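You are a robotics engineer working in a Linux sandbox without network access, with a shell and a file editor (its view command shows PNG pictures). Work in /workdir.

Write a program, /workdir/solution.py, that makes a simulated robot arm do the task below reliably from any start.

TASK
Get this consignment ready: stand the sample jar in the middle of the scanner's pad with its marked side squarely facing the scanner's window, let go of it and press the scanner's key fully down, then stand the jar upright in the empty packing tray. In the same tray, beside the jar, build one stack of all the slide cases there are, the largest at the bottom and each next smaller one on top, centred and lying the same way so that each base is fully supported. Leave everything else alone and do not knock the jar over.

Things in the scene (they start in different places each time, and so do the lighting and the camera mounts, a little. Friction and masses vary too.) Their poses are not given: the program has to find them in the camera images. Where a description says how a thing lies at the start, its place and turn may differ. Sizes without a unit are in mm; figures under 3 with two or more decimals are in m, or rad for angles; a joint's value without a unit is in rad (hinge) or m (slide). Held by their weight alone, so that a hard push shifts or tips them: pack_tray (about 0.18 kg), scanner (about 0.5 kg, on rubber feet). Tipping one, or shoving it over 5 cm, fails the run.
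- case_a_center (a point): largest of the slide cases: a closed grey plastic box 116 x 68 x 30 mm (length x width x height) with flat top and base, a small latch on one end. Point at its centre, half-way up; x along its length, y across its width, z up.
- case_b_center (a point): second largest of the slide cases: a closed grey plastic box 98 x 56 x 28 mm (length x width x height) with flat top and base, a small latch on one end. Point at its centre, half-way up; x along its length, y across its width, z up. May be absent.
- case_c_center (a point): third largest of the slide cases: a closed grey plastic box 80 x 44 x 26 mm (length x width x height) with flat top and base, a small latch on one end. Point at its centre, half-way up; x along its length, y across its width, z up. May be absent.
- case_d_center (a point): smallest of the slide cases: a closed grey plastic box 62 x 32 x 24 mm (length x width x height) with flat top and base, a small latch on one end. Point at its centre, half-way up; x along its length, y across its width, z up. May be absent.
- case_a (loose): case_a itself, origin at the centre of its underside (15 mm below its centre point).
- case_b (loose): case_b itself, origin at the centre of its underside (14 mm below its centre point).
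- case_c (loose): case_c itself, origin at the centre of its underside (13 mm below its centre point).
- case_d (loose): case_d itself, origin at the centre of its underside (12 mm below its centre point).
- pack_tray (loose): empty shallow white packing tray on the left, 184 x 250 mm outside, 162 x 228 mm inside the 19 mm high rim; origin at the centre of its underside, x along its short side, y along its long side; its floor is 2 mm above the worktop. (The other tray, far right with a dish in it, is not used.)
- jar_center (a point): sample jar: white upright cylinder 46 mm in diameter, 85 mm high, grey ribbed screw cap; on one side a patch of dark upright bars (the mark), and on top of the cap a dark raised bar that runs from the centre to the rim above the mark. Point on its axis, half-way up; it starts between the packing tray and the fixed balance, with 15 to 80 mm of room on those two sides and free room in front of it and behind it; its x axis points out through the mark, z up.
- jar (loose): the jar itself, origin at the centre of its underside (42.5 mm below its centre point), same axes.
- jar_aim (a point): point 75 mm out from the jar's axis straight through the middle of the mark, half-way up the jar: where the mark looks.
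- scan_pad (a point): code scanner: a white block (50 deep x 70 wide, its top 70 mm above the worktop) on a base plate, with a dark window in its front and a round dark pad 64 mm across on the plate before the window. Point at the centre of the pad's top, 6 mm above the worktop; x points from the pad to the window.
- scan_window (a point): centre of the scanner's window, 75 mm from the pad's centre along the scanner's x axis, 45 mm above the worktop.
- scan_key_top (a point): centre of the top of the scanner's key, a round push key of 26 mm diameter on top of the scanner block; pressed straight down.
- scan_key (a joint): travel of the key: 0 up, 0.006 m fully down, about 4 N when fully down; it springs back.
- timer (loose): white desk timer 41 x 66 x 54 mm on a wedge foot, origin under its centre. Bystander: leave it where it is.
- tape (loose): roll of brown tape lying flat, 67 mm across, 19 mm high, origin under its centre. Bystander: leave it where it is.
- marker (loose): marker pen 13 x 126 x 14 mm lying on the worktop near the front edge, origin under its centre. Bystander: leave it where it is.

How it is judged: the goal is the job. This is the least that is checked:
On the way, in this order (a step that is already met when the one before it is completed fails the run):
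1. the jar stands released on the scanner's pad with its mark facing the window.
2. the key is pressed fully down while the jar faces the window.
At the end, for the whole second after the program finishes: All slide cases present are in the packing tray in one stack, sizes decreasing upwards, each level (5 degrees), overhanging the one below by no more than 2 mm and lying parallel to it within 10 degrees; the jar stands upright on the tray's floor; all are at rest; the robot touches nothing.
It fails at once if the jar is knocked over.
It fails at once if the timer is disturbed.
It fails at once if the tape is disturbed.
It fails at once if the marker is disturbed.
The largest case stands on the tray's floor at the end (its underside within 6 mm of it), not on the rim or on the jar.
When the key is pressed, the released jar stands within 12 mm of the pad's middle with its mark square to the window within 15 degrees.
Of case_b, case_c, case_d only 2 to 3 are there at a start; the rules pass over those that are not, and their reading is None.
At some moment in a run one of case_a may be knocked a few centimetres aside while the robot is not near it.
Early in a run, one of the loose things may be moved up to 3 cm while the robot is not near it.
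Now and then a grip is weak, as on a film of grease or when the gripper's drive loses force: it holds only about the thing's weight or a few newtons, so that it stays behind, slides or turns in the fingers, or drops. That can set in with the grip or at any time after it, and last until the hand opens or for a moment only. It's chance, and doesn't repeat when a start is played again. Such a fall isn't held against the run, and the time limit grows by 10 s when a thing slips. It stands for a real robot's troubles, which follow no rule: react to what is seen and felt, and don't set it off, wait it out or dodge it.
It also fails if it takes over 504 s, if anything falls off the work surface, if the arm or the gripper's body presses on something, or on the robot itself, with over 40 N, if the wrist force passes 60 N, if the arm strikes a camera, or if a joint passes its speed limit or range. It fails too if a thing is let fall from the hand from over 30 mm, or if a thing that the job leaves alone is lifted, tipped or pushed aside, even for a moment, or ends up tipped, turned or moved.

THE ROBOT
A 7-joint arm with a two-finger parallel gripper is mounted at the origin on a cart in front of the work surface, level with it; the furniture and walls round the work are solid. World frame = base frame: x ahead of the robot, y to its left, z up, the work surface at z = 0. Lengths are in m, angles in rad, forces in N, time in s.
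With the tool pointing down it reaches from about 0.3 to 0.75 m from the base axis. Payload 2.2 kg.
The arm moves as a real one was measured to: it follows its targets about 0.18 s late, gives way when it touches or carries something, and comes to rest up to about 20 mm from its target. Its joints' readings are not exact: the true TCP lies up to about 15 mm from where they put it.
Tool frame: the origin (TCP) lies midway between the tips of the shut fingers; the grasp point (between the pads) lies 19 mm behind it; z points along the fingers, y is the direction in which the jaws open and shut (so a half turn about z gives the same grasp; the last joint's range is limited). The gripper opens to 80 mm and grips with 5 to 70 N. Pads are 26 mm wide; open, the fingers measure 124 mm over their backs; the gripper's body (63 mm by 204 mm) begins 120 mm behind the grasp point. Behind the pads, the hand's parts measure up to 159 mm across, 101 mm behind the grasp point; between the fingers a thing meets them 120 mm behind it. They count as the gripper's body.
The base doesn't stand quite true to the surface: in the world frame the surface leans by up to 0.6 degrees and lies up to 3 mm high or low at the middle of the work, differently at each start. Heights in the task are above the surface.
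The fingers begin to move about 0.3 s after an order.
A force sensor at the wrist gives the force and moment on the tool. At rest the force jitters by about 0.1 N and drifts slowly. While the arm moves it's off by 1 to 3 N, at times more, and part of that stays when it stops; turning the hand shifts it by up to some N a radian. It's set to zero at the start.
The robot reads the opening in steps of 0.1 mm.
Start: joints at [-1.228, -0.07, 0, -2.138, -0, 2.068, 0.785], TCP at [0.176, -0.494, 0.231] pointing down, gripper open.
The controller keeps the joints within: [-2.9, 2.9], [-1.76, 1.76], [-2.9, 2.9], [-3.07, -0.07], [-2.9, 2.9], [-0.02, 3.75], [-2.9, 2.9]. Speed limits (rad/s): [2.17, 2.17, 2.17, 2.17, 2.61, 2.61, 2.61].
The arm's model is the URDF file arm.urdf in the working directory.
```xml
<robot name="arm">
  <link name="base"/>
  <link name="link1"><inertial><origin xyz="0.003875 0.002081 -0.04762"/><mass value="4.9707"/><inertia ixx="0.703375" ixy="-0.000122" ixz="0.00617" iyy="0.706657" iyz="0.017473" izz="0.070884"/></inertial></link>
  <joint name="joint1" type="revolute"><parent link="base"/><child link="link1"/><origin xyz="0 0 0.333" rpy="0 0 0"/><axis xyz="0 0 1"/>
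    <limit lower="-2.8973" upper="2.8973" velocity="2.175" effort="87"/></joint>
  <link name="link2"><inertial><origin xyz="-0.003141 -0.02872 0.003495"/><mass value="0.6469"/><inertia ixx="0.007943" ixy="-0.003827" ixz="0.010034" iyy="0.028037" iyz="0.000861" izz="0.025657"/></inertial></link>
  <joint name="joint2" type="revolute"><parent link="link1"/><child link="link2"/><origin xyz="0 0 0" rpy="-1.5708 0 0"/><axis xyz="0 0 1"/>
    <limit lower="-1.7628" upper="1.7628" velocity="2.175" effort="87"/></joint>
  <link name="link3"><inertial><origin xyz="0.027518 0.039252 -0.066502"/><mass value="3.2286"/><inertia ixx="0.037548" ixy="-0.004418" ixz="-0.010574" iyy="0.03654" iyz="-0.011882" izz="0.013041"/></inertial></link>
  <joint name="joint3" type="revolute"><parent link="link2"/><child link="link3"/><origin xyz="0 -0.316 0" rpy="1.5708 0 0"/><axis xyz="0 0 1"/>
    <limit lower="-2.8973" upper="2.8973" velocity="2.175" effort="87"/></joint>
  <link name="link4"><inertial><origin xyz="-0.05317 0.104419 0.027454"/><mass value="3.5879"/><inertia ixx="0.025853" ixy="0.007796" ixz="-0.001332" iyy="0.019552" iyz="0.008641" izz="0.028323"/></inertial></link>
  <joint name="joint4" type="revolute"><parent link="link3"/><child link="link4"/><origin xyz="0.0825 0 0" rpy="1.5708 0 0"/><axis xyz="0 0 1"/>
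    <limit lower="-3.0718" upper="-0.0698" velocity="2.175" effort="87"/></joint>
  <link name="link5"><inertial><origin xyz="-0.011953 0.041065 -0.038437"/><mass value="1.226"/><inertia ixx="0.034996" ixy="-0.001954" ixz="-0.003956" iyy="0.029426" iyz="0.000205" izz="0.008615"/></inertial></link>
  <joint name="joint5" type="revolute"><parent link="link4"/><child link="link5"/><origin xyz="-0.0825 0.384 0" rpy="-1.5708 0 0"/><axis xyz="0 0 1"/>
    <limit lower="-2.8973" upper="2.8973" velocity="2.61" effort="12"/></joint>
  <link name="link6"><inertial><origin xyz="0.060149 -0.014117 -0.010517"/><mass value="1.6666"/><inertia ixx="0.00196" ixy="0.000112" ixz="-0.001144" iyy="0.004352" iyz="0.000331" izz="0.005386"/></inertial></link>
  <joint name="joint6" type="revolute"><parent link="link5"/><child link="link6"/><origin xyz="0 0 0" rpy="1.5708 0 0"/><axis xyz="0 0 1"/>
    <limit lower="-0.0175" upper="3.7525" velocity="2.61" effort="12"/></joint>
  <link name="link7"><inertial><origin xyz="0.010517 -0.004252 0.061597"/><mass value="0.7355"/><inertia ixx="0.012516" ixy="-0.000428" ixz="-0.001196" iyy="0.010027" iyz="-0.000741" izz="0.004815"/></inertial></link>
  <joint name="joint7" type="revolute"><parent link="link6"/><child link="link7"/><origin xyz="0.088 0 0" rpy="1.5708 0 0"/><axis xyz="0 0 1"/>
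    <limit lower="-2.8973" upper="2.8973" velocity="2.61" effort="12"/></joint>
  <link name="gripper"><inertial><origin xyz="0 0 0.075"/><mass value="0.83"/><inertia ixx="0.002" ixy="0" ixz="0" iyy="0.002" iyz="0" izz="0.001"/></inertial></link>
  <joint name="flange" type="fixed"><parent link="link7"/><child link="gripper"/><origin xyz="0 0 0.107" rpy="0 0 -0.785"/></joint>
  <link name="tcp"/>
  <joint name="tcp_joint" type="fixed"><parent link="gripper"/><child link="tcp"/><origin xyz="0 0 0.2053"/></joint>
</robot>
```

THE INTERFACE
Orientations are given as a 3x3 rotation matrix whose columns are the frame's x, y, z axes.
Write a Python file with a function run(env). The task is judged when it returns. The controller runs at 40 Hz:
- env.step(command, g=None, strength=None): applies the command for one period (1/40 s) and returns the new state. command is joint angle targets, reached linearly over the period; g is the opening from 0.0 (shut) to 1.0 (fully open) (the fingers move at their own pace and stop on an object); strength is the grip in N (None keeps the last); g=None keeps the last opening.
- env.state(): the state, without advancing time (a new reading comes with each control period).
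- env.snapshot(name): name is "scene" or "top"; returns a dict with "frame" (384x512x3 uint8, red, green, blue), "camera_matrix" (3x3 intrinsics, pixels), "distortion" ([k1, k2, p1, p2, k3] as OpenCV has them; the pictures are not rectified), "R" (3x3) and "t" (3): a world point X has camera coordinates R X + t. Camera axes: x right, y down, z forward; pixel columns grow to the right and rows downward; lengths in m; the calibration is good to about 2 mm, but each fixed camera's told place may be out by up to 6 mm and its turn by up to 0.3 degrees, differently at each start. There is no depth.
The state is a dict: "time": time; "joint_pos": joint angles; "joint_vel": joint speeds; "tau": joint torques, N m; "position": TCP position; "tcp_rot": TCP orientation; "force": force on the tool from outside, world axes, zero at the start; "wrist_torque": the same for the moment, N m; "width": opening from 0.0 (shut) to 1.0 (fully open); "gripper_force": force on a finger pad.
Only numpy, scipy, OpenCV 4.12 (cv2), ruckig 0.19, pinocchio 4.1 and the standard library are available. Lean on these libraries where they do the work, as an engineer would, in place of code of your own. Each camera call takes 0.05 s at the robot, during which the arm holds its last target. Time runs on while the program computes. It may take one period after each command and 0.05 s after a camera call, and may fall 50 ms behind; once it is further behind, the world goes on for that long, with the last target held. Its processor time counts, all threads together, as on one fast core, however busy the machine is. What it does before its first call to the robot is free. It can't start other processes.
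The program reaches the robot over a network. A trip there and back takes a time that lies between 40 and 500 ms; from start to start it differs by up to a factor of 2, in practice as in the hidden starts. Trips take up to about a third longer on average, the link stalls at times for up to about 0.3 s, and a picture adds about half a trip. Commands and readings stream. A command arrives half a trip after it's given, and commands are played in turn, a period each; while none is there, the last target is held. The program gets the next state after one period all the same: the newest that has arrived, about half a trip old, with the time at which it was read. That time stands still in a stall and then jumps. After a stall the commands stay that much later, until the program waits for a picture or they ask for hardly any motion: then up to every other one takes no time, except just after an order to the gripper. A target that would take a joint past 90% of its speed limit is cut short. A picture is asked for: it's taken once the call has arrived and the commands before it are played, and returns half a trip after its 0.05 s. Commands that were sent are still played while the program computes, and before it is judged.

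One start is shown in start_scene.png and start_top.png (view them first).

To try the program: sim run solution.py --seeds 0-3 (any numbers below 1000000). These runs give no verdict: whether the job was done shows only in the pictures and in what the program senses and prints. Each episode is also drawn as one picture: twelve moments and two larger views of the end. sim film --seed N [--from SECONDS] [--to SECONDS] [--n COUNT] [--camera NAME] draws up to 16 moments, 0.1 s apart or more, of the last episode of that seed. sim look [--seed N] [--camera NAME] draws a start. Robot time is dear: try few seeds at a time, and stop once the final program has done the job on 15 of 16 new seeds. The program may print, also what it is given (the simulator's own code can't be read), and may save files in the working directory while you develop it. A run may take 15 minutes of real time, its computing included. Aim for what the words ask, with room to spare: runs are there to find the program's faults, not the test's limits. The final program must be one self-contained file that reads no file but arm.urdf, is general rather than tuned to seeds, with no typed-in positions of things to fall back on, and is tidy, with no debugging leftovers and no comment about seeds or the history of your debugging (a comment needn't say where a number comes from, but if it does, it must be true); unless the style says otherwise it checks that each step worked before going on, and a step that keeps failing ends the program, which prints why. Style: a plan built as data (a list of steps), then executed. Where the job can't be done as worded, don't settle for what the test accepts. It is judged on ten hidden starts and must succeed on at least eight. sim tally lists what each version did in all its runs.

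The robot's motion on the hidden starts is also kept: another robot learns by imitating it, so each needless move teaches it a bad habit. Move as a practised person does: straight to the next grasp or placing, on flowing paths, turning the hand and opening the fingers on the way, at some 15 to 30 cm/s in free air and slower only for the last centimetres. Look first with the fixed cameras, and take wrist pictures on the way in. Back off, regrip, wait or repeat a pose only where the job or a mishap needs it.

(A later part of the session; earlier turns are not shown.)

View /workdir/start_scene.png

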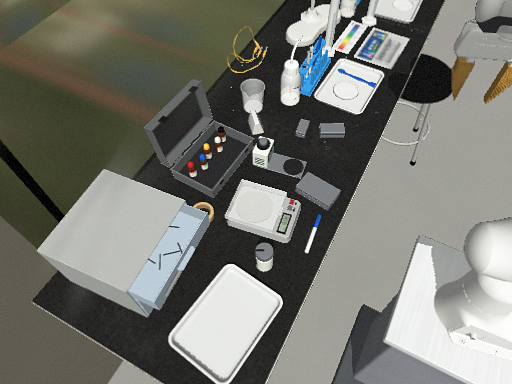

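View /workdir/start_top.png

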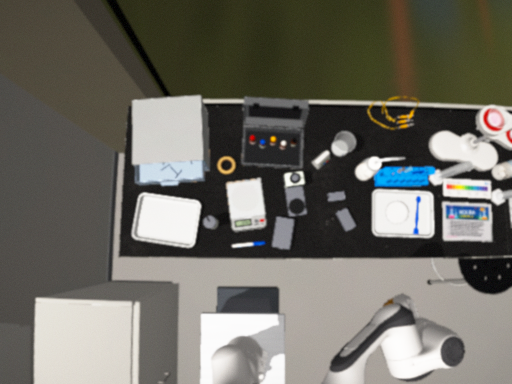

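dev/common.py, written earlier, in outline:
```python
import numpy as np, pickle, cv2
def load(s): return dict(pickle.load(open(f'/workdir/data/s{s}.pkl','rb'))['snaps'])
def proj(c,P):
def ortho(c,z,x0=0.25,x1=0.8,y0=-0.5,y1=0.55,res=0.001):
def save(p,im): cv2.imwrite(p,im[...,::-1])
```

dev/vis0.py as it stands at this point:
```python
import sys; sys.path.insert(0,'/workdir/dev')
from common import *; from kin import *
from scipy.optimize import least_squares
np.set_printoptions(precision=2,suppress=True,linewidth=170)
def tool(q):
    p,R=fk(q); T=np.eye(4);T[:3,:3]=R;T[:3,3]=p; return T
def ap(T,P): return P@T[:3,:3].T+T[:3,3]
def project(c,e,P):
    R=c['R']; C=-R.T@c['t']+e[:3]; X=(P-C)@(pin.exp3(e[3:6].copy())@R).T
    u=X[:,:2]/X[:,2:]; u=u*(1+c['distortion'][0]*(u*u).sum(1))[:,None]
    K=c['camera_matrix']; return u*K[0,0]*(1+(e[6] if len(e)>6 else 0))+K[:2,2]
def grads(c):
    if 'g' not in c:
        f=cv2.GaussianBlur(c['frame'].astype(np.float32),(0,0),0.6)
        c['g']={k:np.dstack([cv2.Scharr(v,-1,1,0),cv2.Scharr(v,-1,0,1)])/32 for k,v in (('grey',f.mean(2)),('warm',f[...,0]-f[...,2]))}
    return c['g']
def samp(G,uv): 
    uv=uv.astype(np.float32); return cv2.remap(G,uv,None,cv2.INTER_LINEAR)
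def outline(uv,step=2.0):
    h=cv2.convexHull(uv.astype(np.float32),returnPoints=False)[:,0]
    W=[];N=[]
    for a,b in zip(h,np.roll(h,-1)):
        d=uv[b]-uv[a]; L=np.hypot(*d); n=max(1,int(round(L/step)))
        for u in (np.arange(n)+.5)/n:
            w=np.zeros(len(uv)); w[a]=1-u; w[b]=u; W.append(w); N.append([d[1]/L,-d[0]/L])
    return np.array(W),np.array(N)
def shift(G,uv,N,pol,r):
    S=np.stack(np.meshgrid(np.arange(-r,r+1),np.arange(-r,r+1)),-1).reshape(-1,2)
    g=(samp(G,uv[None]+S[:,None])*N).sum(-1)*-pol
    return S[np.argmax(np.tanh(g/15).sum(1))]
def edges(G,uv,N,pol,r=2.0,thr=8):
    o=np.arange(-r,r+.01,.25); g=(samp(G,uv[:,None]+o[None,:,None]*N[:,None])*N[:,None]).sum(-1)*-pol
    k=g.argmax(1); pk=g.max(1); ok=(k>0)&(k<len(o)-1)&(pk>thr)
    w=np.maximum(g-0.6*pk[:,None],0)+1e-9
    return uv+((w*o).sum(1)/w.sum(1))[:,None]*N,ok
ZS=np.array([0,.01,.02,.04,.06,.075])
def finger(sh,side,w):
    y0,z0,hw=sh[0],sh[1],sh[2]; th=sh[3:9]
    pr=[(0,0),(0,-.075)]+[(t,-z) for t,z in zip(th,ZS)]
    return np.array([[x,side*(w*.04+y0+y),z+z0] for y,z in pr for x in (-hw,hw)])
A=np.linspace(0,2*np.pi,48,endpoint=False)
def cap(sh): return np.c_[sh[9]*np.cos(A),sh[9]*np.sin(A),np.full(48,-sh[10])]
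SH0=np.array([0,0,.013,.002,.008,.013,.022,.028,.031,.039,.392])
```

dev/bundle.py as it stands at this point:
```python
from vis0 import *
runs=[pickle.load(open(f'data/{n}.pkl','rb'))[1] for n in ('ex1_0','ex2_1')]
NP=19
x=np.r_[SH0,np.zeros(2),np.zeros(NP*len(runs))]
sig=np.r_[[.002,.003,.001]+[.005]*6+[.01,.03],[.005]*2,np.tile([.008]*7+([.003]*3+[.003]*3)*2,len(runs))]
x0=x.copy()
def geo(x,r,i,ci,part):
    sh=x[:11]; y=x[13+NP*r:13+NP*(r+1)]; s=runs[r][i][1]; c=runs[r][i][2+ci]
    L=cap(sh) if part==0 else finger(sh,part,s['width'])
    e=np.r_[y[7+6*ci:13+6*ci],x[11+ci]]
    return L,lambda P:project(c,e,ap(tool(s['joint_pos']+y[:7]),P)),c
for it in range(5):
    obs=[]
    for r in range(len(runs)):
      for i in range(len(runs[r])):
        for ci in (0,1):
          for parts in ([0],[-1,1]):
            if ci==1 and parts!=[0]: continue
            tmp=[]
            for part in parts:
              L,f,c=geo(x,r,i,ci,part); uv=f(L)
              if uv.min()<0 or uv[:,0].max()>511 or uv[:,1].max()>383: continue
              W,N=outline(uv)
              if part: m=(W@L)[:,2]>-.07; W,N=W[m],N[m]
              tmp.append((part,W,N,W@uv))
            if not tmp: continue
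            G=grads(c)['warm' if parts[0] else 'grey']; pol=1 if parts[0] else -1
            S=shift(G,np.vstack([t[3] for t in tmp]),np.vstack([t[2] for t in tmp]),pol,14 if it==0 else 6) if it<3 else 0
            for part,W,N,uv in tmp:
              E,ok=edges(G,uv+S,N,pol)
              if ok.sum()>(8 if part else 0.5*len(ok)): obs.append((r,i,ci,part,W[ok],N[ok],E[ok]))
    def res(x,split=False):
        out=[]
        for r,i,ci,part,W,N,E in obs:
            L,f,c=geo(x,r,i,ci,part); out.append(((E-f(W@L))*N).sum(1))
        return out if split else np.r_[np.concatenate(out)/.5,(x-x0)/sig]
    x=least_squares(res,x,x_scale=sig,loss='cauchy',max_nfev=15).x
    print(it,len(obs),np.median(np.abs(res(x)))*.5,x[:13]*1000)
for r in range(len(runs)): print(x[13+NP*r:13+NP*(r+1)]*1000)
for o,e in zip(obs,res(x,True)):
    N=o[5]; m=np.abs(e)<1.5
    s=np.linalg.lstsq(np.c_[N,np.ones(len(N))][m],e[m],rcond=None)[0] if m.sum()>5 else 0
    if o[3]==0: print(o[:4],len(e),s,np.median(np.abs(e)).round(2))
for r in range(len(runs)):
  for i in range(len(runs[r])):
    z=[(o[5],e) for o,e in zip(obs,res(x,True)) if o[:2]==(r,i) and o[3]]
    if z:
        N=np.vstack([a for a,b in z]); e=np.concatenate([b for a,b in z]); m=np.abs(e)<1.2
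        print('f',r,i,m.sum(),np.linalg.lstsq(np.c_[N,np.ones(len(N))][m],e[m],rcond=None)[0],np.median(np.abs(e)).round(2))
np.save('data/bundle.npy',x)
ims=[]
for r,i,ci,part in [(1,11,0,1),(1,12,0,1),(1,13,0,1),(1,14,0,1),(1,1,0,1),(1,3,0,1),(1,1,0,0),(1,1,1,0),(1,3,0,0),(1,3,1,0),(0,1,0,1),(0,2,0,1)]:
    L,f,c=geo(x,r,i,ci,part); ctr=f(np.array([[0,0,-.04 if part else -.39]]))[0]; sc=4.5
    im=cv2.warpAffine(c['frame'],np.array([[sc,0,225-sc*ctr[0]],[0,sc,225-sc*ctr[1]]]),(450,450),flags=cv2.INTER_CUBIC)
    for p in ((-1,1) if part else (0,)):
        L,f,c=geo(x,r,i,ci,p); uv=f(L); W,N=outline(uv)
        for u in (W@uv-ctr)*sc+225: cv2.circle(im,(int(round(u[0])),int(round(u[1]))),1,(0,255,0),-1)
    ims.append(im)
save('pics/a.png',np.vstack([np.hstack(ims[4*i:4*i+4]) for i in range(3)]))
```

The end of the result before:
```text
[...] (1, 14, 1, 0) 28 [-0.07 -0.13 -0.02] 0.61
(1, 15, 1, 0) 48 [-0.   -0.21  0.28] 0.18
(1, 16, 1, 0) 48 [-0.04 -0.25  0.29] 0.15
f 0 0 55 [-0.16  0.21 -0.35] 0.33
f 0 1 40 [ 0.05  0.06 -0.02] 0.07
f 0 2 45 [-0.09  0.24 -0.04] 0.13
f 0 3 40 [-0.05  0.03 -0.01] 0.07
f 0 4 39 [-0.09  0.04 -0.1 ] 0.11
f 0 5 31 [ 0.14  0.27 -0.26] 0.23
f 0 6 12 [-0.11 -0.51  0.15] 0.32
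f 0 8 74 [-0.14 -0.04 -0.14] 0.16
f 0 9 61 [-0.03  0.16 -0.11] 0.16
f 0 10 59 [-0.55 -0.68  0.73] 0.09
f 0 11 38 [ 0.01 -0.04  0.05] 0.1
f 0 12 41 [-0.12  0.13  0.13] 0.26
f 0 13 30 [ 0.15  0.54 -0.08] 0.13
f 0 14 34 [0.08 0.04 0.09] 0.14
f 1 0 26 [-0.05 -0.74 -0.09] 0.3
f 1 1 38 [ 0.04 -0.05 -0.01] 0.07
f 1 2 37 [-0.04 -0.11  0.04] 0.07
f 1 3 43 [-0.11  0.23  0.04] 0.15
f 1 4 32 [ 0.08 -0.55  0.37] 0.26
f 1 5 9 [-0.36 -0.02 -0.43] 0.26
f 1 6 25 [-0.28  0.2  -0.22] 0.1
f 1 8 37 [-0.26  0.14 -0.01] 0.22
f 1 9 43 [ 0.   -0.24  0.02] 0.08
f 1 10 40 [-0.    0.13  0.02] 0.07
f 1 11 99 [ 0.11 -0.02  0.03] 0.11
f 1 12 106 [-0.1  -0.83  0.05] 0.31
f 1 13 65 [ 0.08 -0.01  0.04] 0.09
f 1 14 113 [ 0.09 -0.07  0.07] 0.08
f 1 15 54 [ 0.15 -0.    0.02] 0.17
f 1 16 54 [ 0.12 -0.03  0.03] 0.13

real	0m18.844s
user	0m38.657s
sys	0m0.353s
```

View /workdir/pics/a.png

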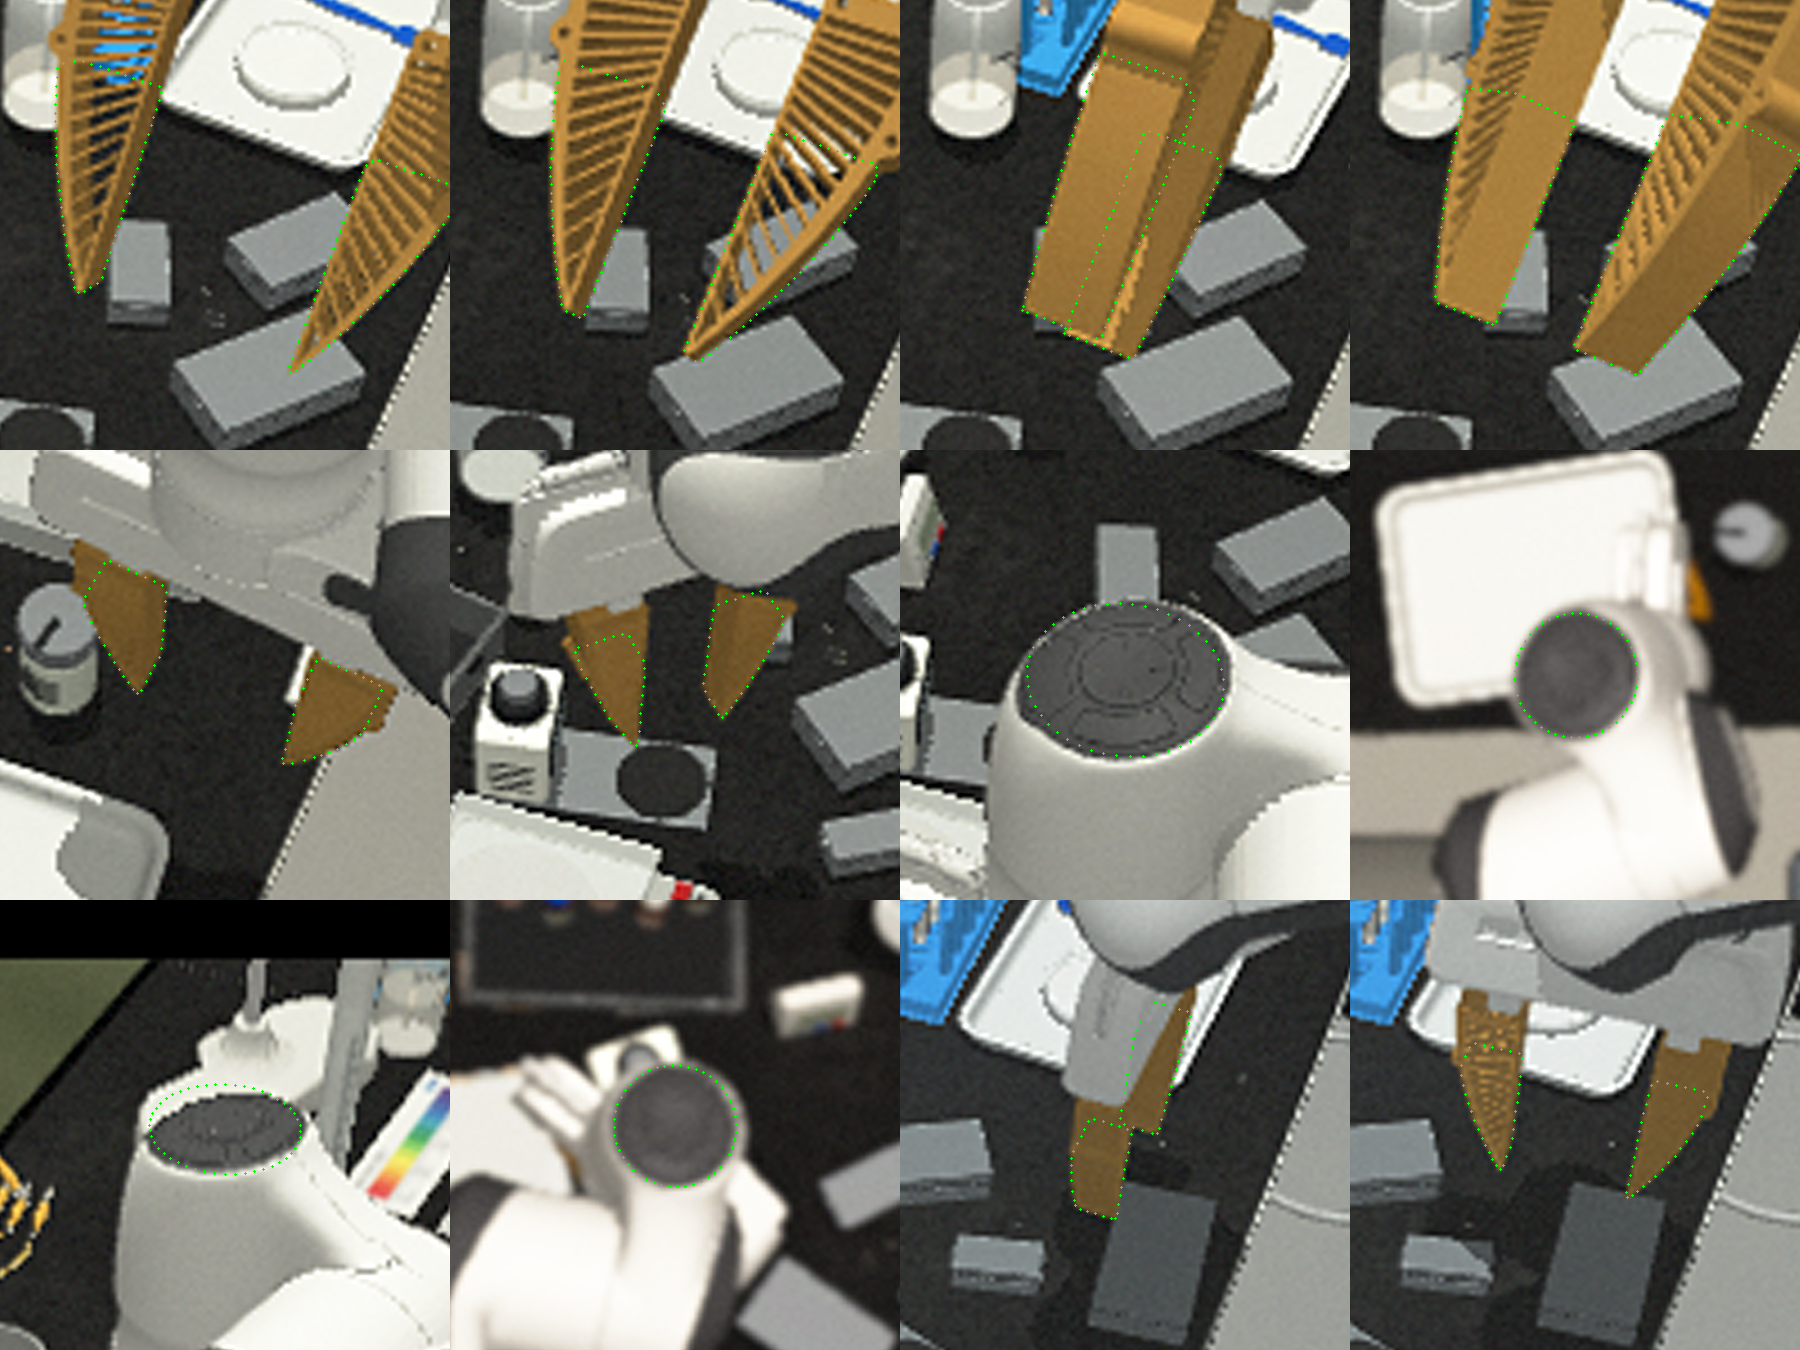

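```bash
cd /workdir; python3 - <<'E'
s=open('dev/vis0.py').read()
s=s.replace("def cap(sh): return np.c_[sh[9]*np.cos(A),sh[9]*np.sin(A),np.full(48,-sh[10])]",
"""def cap(sh): return np.c_[sh[11]+sh[9]*np.cos(A),sh[12]+sh[15]*np.sin(A),-sh[10]+sh[13]*np.cos(A)+sh[14]*np.sin(A)]""")
s=s.replace(".039,.392])",".033,.386,0,0,.008,0,.034])")
open('dev/vis0.py','w').write(s)
s=open('dev/bundle.py').read()
s=s.replace("+[.01,.03],[.005]*2","+[.01,.03]+[.005]*5,[.003]*2").replace("[.002,.003,.001]","[.002,.0005,.001]").replace("x[:11]","x[:16]").replace("13+NP","18+NP").replace("x[11+ci]","x[16+ci]").replace("x[:13]","x[:18]")
s=s.replace("ap(tool(s['joint_pos']+y[:7]),P)","ap(tool(s['joint_pos']+y[:7] if part else np.r_[(s['joint_pos']+y[:7])[:6],np.pi/4]),P)")
open('dev/bundle.py','w').write(s)
E
OMP_NUM_THREADS=1 python3 dev/bundle.py
```

View /workdir/pics/a.png

```text
0 102 0.1638402810110017 [ -0.08   0.21  12.84   2.09   7.89  13.33  22.57  29.44  33.04  33.68 385.27   0.07  -0.72   7.01  -0.62  32.88  -6.32  -0.87]
1 104 0.16313342593874913 [ -0.07   0.18  12.85   2.02   7.94  13.27  22.57  29.32  33.28  33.69 385.23   0.1   -0.62   7.01  -0.57  32.88  -6.46  -0.73]
2 104 0.16199118821031294 [ -0.07   0.17  12.85   2.08   7.88  13.28  22.57  29.35  33.23  33.69 385.25   0.13  -0.62   7.01  -0.57  32.88  -6.55  -0.73]
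3 104 0.16070155370961986 [ -0.07   0.17  12.84   2.02   7.91  13.27  22.55  29.31  33.24  33.7  385.22   0.13  -0.65   7.04  -0.59  32.89  -6.4   -0.38]
4 104 0.16055850227519092 [ -0.07   0.16  12.85   2.08   7.86  13.28  22.54  29.32  33.23  33.7  385.22   0.14  -0.63   7.04  -0.59  32.89  -6.42  -0.44]
[-3.64  4.43  2.32 -8.07  9.43  2.44  4.66  2.81 -0.02 -6.93 -6.82  3.14 -1.1  -7.81 -0.64 -1.63 -3.49 -0.05  2.41]
[-2.82  8.99  3.49 -4.91 12.16  1.66  4.14 -1.01 -0.04  0.14 -2.59 -1.6  -0.14  2.24 -1.17  2.77 -1.58 -4.65  1.54]
(0, 0, 1, 0) 48 [-0.06  0.19 -0.14] 0.16
(0, 1, 1, 0) 45 [ 0.01  0.08 -0.26] 0.23
(0, 2, 1, 0) 45 [-0.06  0.03 -0.31] 0.26
(0, 3, 0, 0) 40 [ 0.24 -0.17  0.06] 0.15
(0, 3, 1, 0) 48 [ 0.03  0.09 -0.21] 0.15
(0, 4, 0, 0) 34 [-0.15  0.12  0.12] 0.15
(0, 4, 1, 0) 46 [-0.03  0.15 -0.15] 0.19
(0, 5, 0, 0) 35 [-0.21  0.24  0.04] 0.15
(0, 5, 1, 0) 47 [-0.05  0.34 -0.28] 0.24
(0, 6, 0, 0) 74 [-0.08 -0.18  0.27] 0.19
(0, 6, 1, 0) 41 [ 0.35  0.11 -0.44] 0.36
(0, 7, 0, 0) 74 [-0.06 -0.16  0.28] 0.19
(0, 7, 1, 0) 42 [ 0.28  0.07 -0.41] 0.35
(0, 8, 1, 0) 58 [ 0.   -0.07  0.09] 0.17
(0, 9, 1, 0) 56 [-0.08  0.02  0.08] 0.16
(0, 10, 1, 0) 53 [-0.04  0.02  0.06] 0.16
(0, 11, 1, 0) 53 [-0.05 -0.01  0.09] 0.15
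(0, 12, 1, 0) 48 [-0.03 -0.07  0.04] 0.13
(0, 13, 0, 0) 28 [0.21 0.01 0.01] 0.16
(0, 13, 1, 0) 41 [-0.27  0.5  -0.48] 0.2
(0, 14, 1, 0) 37 [ 0.02 -0.2  -0.17] 0.25
(1, 0, 1, 0) 48 [ 0.13  0.1  -0.08] 0.18
(1, 1, 0, 0) 50 [-0.13  0.08  0.07] 0.16
(1, 1, 1, 0) 47 [ 0.08 -0.17 -0.01] 0.15
(1, 2, 0, 0) 38 [-0.18 -0.05  0.17] 0.16
(1, 2, 1, 0) 48 [ 0.09 -0.21 -0.08] 0.14
(1, 3, 0, 0) 48 [-0.02  0.17 -0.01] 0.15
(1, 3, 1, 0) 47 [-0.32  0.2  -0.32] 0.21
(1, 4, 0, 0) 26 [ 0.45 -0.29 -0.23] 0.53
(1, 4, 1, 0) 39 [-0.36  0.45 -0.48] 0.24
(1, 5, 0, 0) 96 [-0.12 -0.39  0.55] 0.55
(1, 5, 1, 0) 37 [ 0.19  0.21 -0.34] 0.2
(1, 6, 0, 0) 52 [-0.15  0.02  0.2 ] 0.15
(1, 6, 1, 0) 40 [ 0.24  0.08 -0.41] 0.33
(1, 7, 0, 0) 78 [-0.28 -0.1   0.43] 0.28
(1, 7, 1, 0) 42 [ 0.01  0.14 -0.23] 0.29
(1, 8, 0, 0) 51 [-0.62  0.28  0.07] 0.34
(1, 8, 1, 0) 48 [-0.12  0.07  0.  ] 0.15
(1, 9, 0, 0) 41 [-0.07 -0.14 -0.02] 0.14
(1, 9, 1, 0) 38 [-0.06  0.1  -0.23] 0.22
(1, 10, 1, 0) 47 [-0.39 -0.09 -0.33] 0.29
(1, 11, 1, 0) 44 [-0.12  0.02 -0.03] 0.21
(1, 12, 1, 0) 44 [-0.09  0.11 -0.24] 0.28
(1, 13, 1, 0) 44 [-0.09  0.15 -0.22] 0.23
(1, 14, 1, 0) 44 [-0.02  0.05 -0.15] 0.25
(1, 15, 1, 0) 48 [ 0.12 -0.12  0.04] 0.17
(1, 16, 1, 0) 48 [ 0.07 -0.16  0.05] 0.2
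f 0 0 55 [-0.19  0.17 -0.35] 0.35
f 0 1 40 [ 0.04  0.04 -0.02] 0.07
f 0 2 45 [-0.11  0.27 -0.04] 0.15
f 0 3 40 [-0.05  0.01  0.  ] 0.07
f 0 4 40 [-0.03  0.18 -0.12] 0.07
f 0 5 32 [ 0.16  0.35 -0.29] 0.12
f 0 6 12 [-0.46 -0.33  0.42] 0.14
f 0 8 73 [-0.17  0.12 -0.22] 0.16
f 0 9 62 [-0.04  0.07 -0.11] 0.12
f 0 10 58 [-0.31 -0.35  0.44] 0.11
f 0 11 39 [-0.02 -0.26  0.17] 0.07
f 0 12 40 [0.01 0.2  0.09] 0.19
f 0 13 31 [0.04 0.24 0.06] 0.07
f 0 14 34 [0.03 0.   0.08] 0.1
f 1 0 26 [-0.02 -0.78 -0.04] 0.26
f 1 1 40 [ 0.06  0.   -0.01] 0.1
f 1 2 39 [ 0.03 -0.05  0.04] 0.09
f 1 3 43 [-0.09  0.2   0.08] 0.15
f 1 4 31 [ 0.25 -0.11  0.15] 0.28
f 1 5 9 [ 0.24 -0.71  0.31] 0.39
f 1 6 25 [-0.09  0.12 -0.16] 0.08
f 1 8 39 [-0.23  0.23 -0.03] 0.15
f 1 9 43 [-0.05 -0.16 -0.01] 0.13
f 1 10 40 [0.01 0.13 0.05] 0.07
f 1 11 100 [ 0.12 -0.21  0.07] 0.09
f 1 12 106 [-0.06 -0.9   0.1 ] 0.28
f 1 13 65 [ 0.06  0.08 -0.  ] 0.1
f 1 14 113 [ 0.09 -0.03  0.05] 0.08
f 1 15 54 [ 0.07 -0.01  0.03] 0.11
f 1 16 54 [ 0.04 -0.04  0.04] 0.08
```

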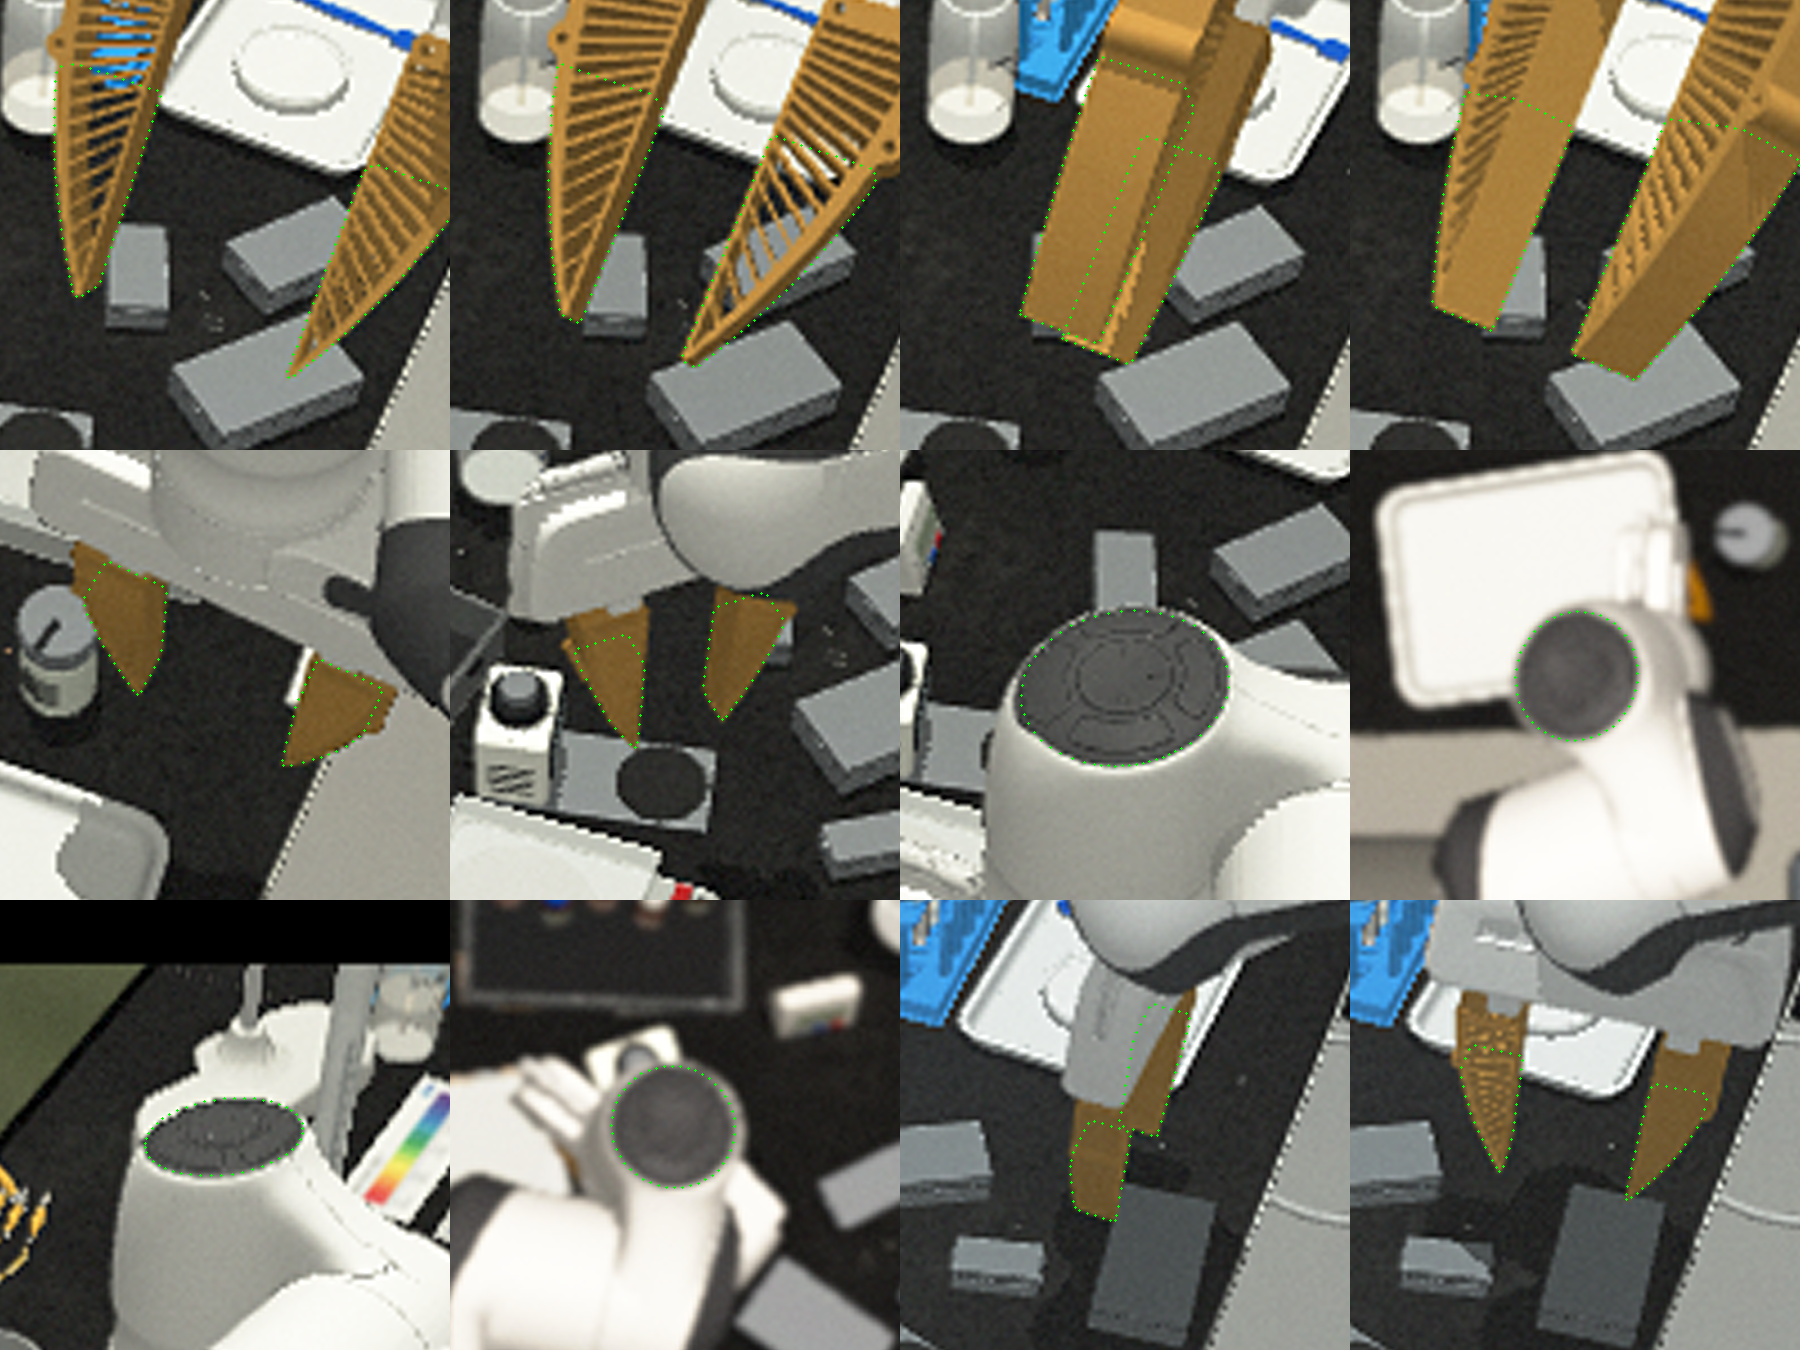

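```bash
cd /workdir; python3 - <<'E'
import sys; sys.path.insert(0,'dev')
from common import *
d=load(1)
def crop(c,P,sc,n=600):
    ctr=proj(c,P)[0]; o=np.round(ctr-n/sc/2)
    im=cv2.warpAffine(c['frame'],np.array([[sc,0,-sc*o[0]],[0,sc,-sc*o[1]]]),(n,n),flags=cv2.INTER_CUBIC); print(o,sc); return im
Ps=[[.6,-.12,.03],[.52,.15,.04],[.66,.3,.08]]
save('pics/a.png',np.vstack([np.hstack([crop(d[c],P,sc) for P,sc in zip(Ps,S)]) for c,S in (('scene',(9,14,3.)),('top',(9,14,5.)))]))
E
```

View /workdir/pics/a.png

```text
[242. 144.] 9
[236. 240.] 14
[ 77. 181.] 3.0
[245. 152.] 9
[185. 187.] 14
[104. 110.] 5.0
```

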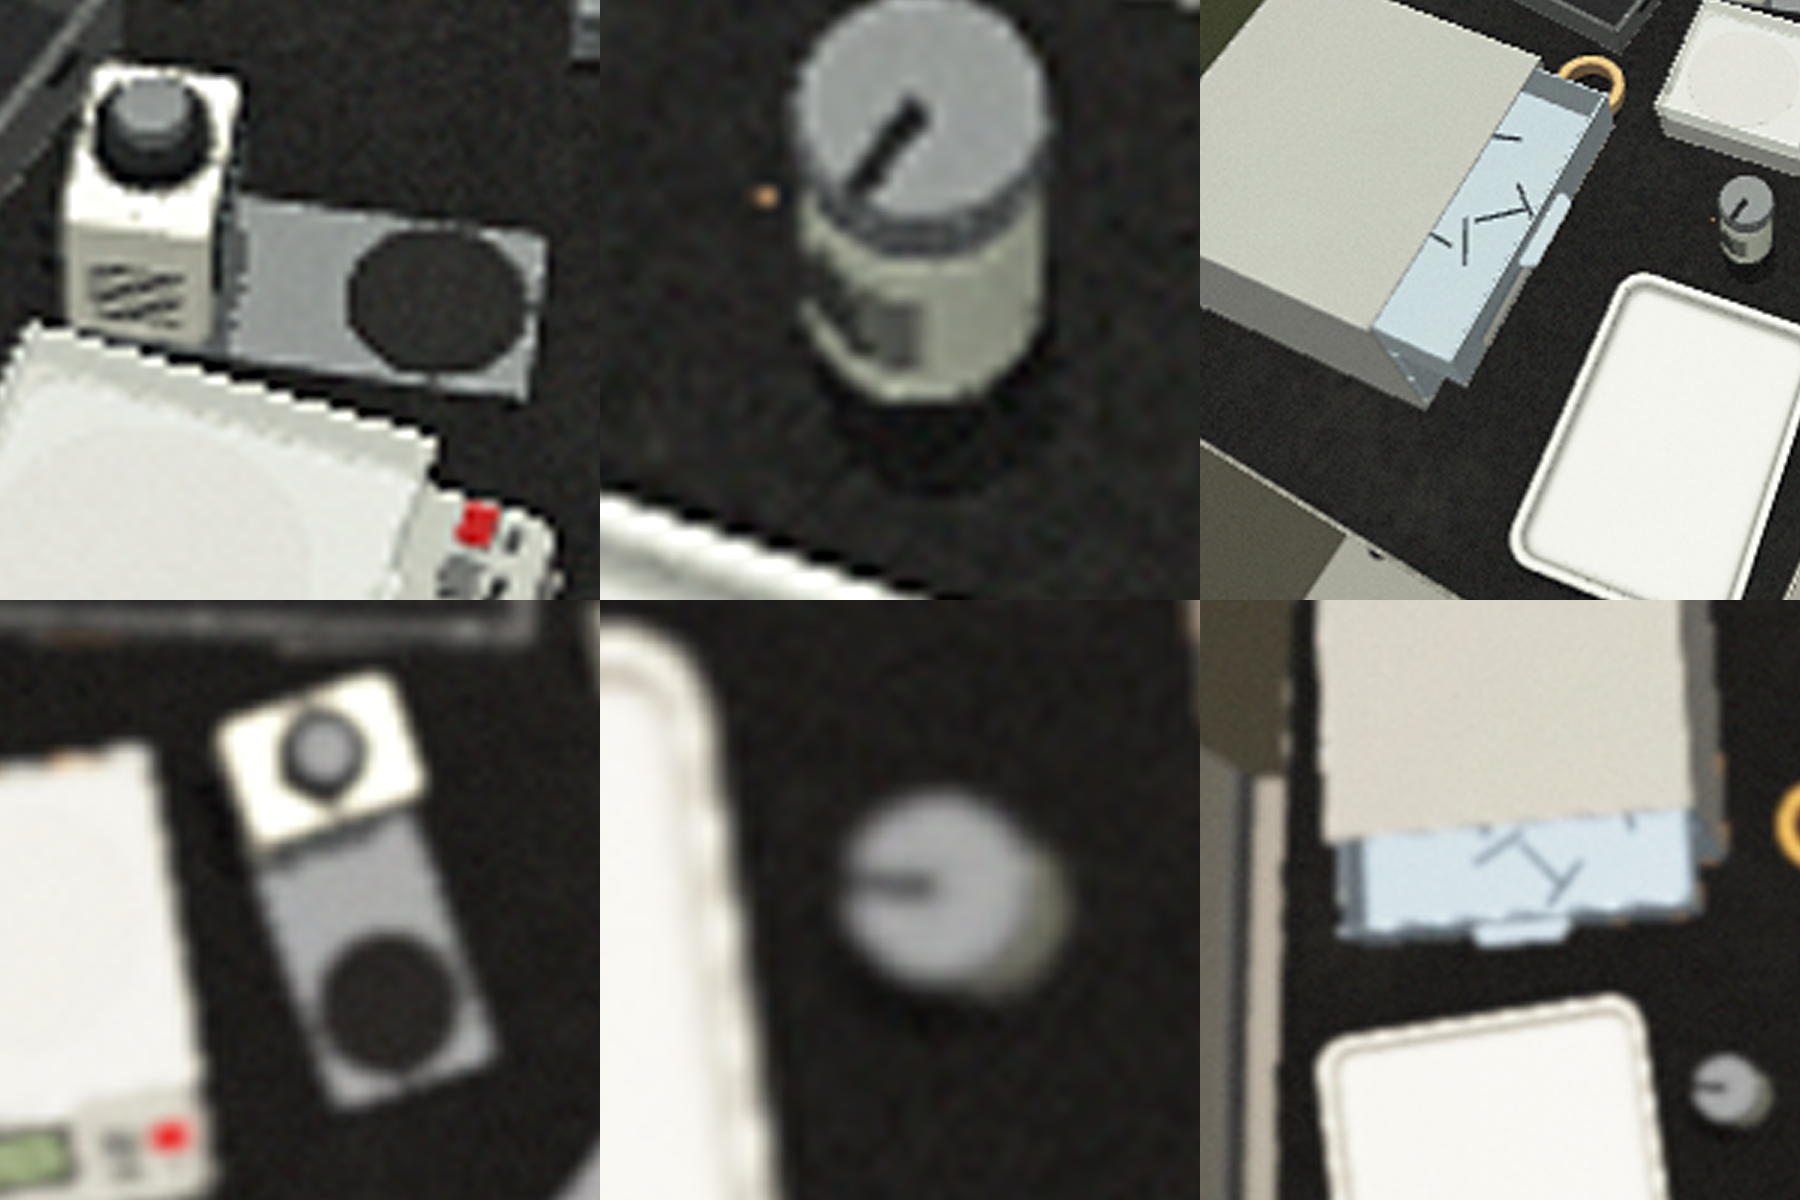

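```bash
cd /workdir; cat > dev/tri.py <<'E'
from vis0 import *
x=np.load('data/bundle.npy'); y=x[18+19:]; d=load(1)
e=[np.r_[y[7:13],x[16]],np.r_[y[13:19],x[17]]]
O={('s',0):([242,144],9,0,0),('s',1):([236,240],14,600,0),('s',2):([77,181],3,1200,0),('t',0):([245,152],9,0,600),('t',1):([185,187],14,600,600),('t',2):([104,110],5,1200,600)}
def px(k,u): o,sc,a,b=O[k]; return np.array(o)+(np.array(u)-[a,b])/sc
def tri(n,i,us,ut,j=None):
    a,b=px(('s',i),us),px(('t',i if j is None else j),ut)
    r=least_squares(lambda P:np.r_[project(d['scene'],e[0],P[None])[0]-a,project(d['top'],e[1],P[None])[0]-b],[.5,0,0]); print(n,r.x*1000,r.fun); return r.x
tri('pad',0,(439,301),(387,1002))
tri('key',0,(154,105),(326,746))
tri('plate FL',0,(528,398),(337,1112)); tri('plate FR',0,(546,237),(497,1052))
tri('block BL',0,(62,222),(213,722)); tri('block FL',0,(212,232),(261,850));tri('block BR',0,(93,62),(386,666))
tri('bal back right',0,(30,320),(150,742))
tri('jar',1,(921,105),(940,888))
tri('unit FL',2,(1370,328),(1324,843)); tri('unit FR',2,(1540,55),(1690,806))
tri('drawer FR',2,(1609,93),(1690,912)); tri('drawer FL',2,(1452,362),(1340,938))
tri('handle L',2,(1530,268),(1478,948));tri('handle R',2,(1572,198),(1568,940))
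E
python3 dev/tri.py
```

```text
pad [ 563.74 -164.27    5.92] [-0.13 -0.03  0.04  0.16]
key [ 660.22 -134.89   89.69] [-0.1  -0.02  0.04  0.12]
plate FL [ 518.85 -141.51    5.83] [ 0.19  0.05 -0.06 -0.24]
plate FR [ 542.78 -211.06    0.51] [ 0.04  0.01 -0.01 -0.04]
block BL [672.51 -90.83  70.31] [-0.47 -0.11  0.19  0.57]
block FL [ 622.97 -107.87   74.27] [ 0.44  0.11 -0.16 -0.54]
block BR [ 698.01 -162.61   61.41] [-0.12 -0.03  0.05  0.15]
bal back right [669.85 -64.88  48.46] [-0.15 -0.03  0.06  0.18]
jar [523.82 127.57  82.05] [ 0.19  0.04 -0.07 -0.26]
unit FL [685.34 384.99 196.67] [ 0.09  0.02 -0.07 -0.14]
unit FR [707.01 137.7  190.94] [ 0.24  0.06 -0.13 -0.32]
drawer FR [639.2  139.64 185.64] [ 0.98  0.23 -0.49 -1.33]
drawer FL [623.73 376.54 187.24] [ 0.44  0.1  -0.3  -0.69]
handle L [620.14 287.99 167.29] [ 0.89  0.21 -0.52 -1.31]
handle R [623.26 225.36 167.92] [ 0.7   0.16 -0.37 -0.98]
```

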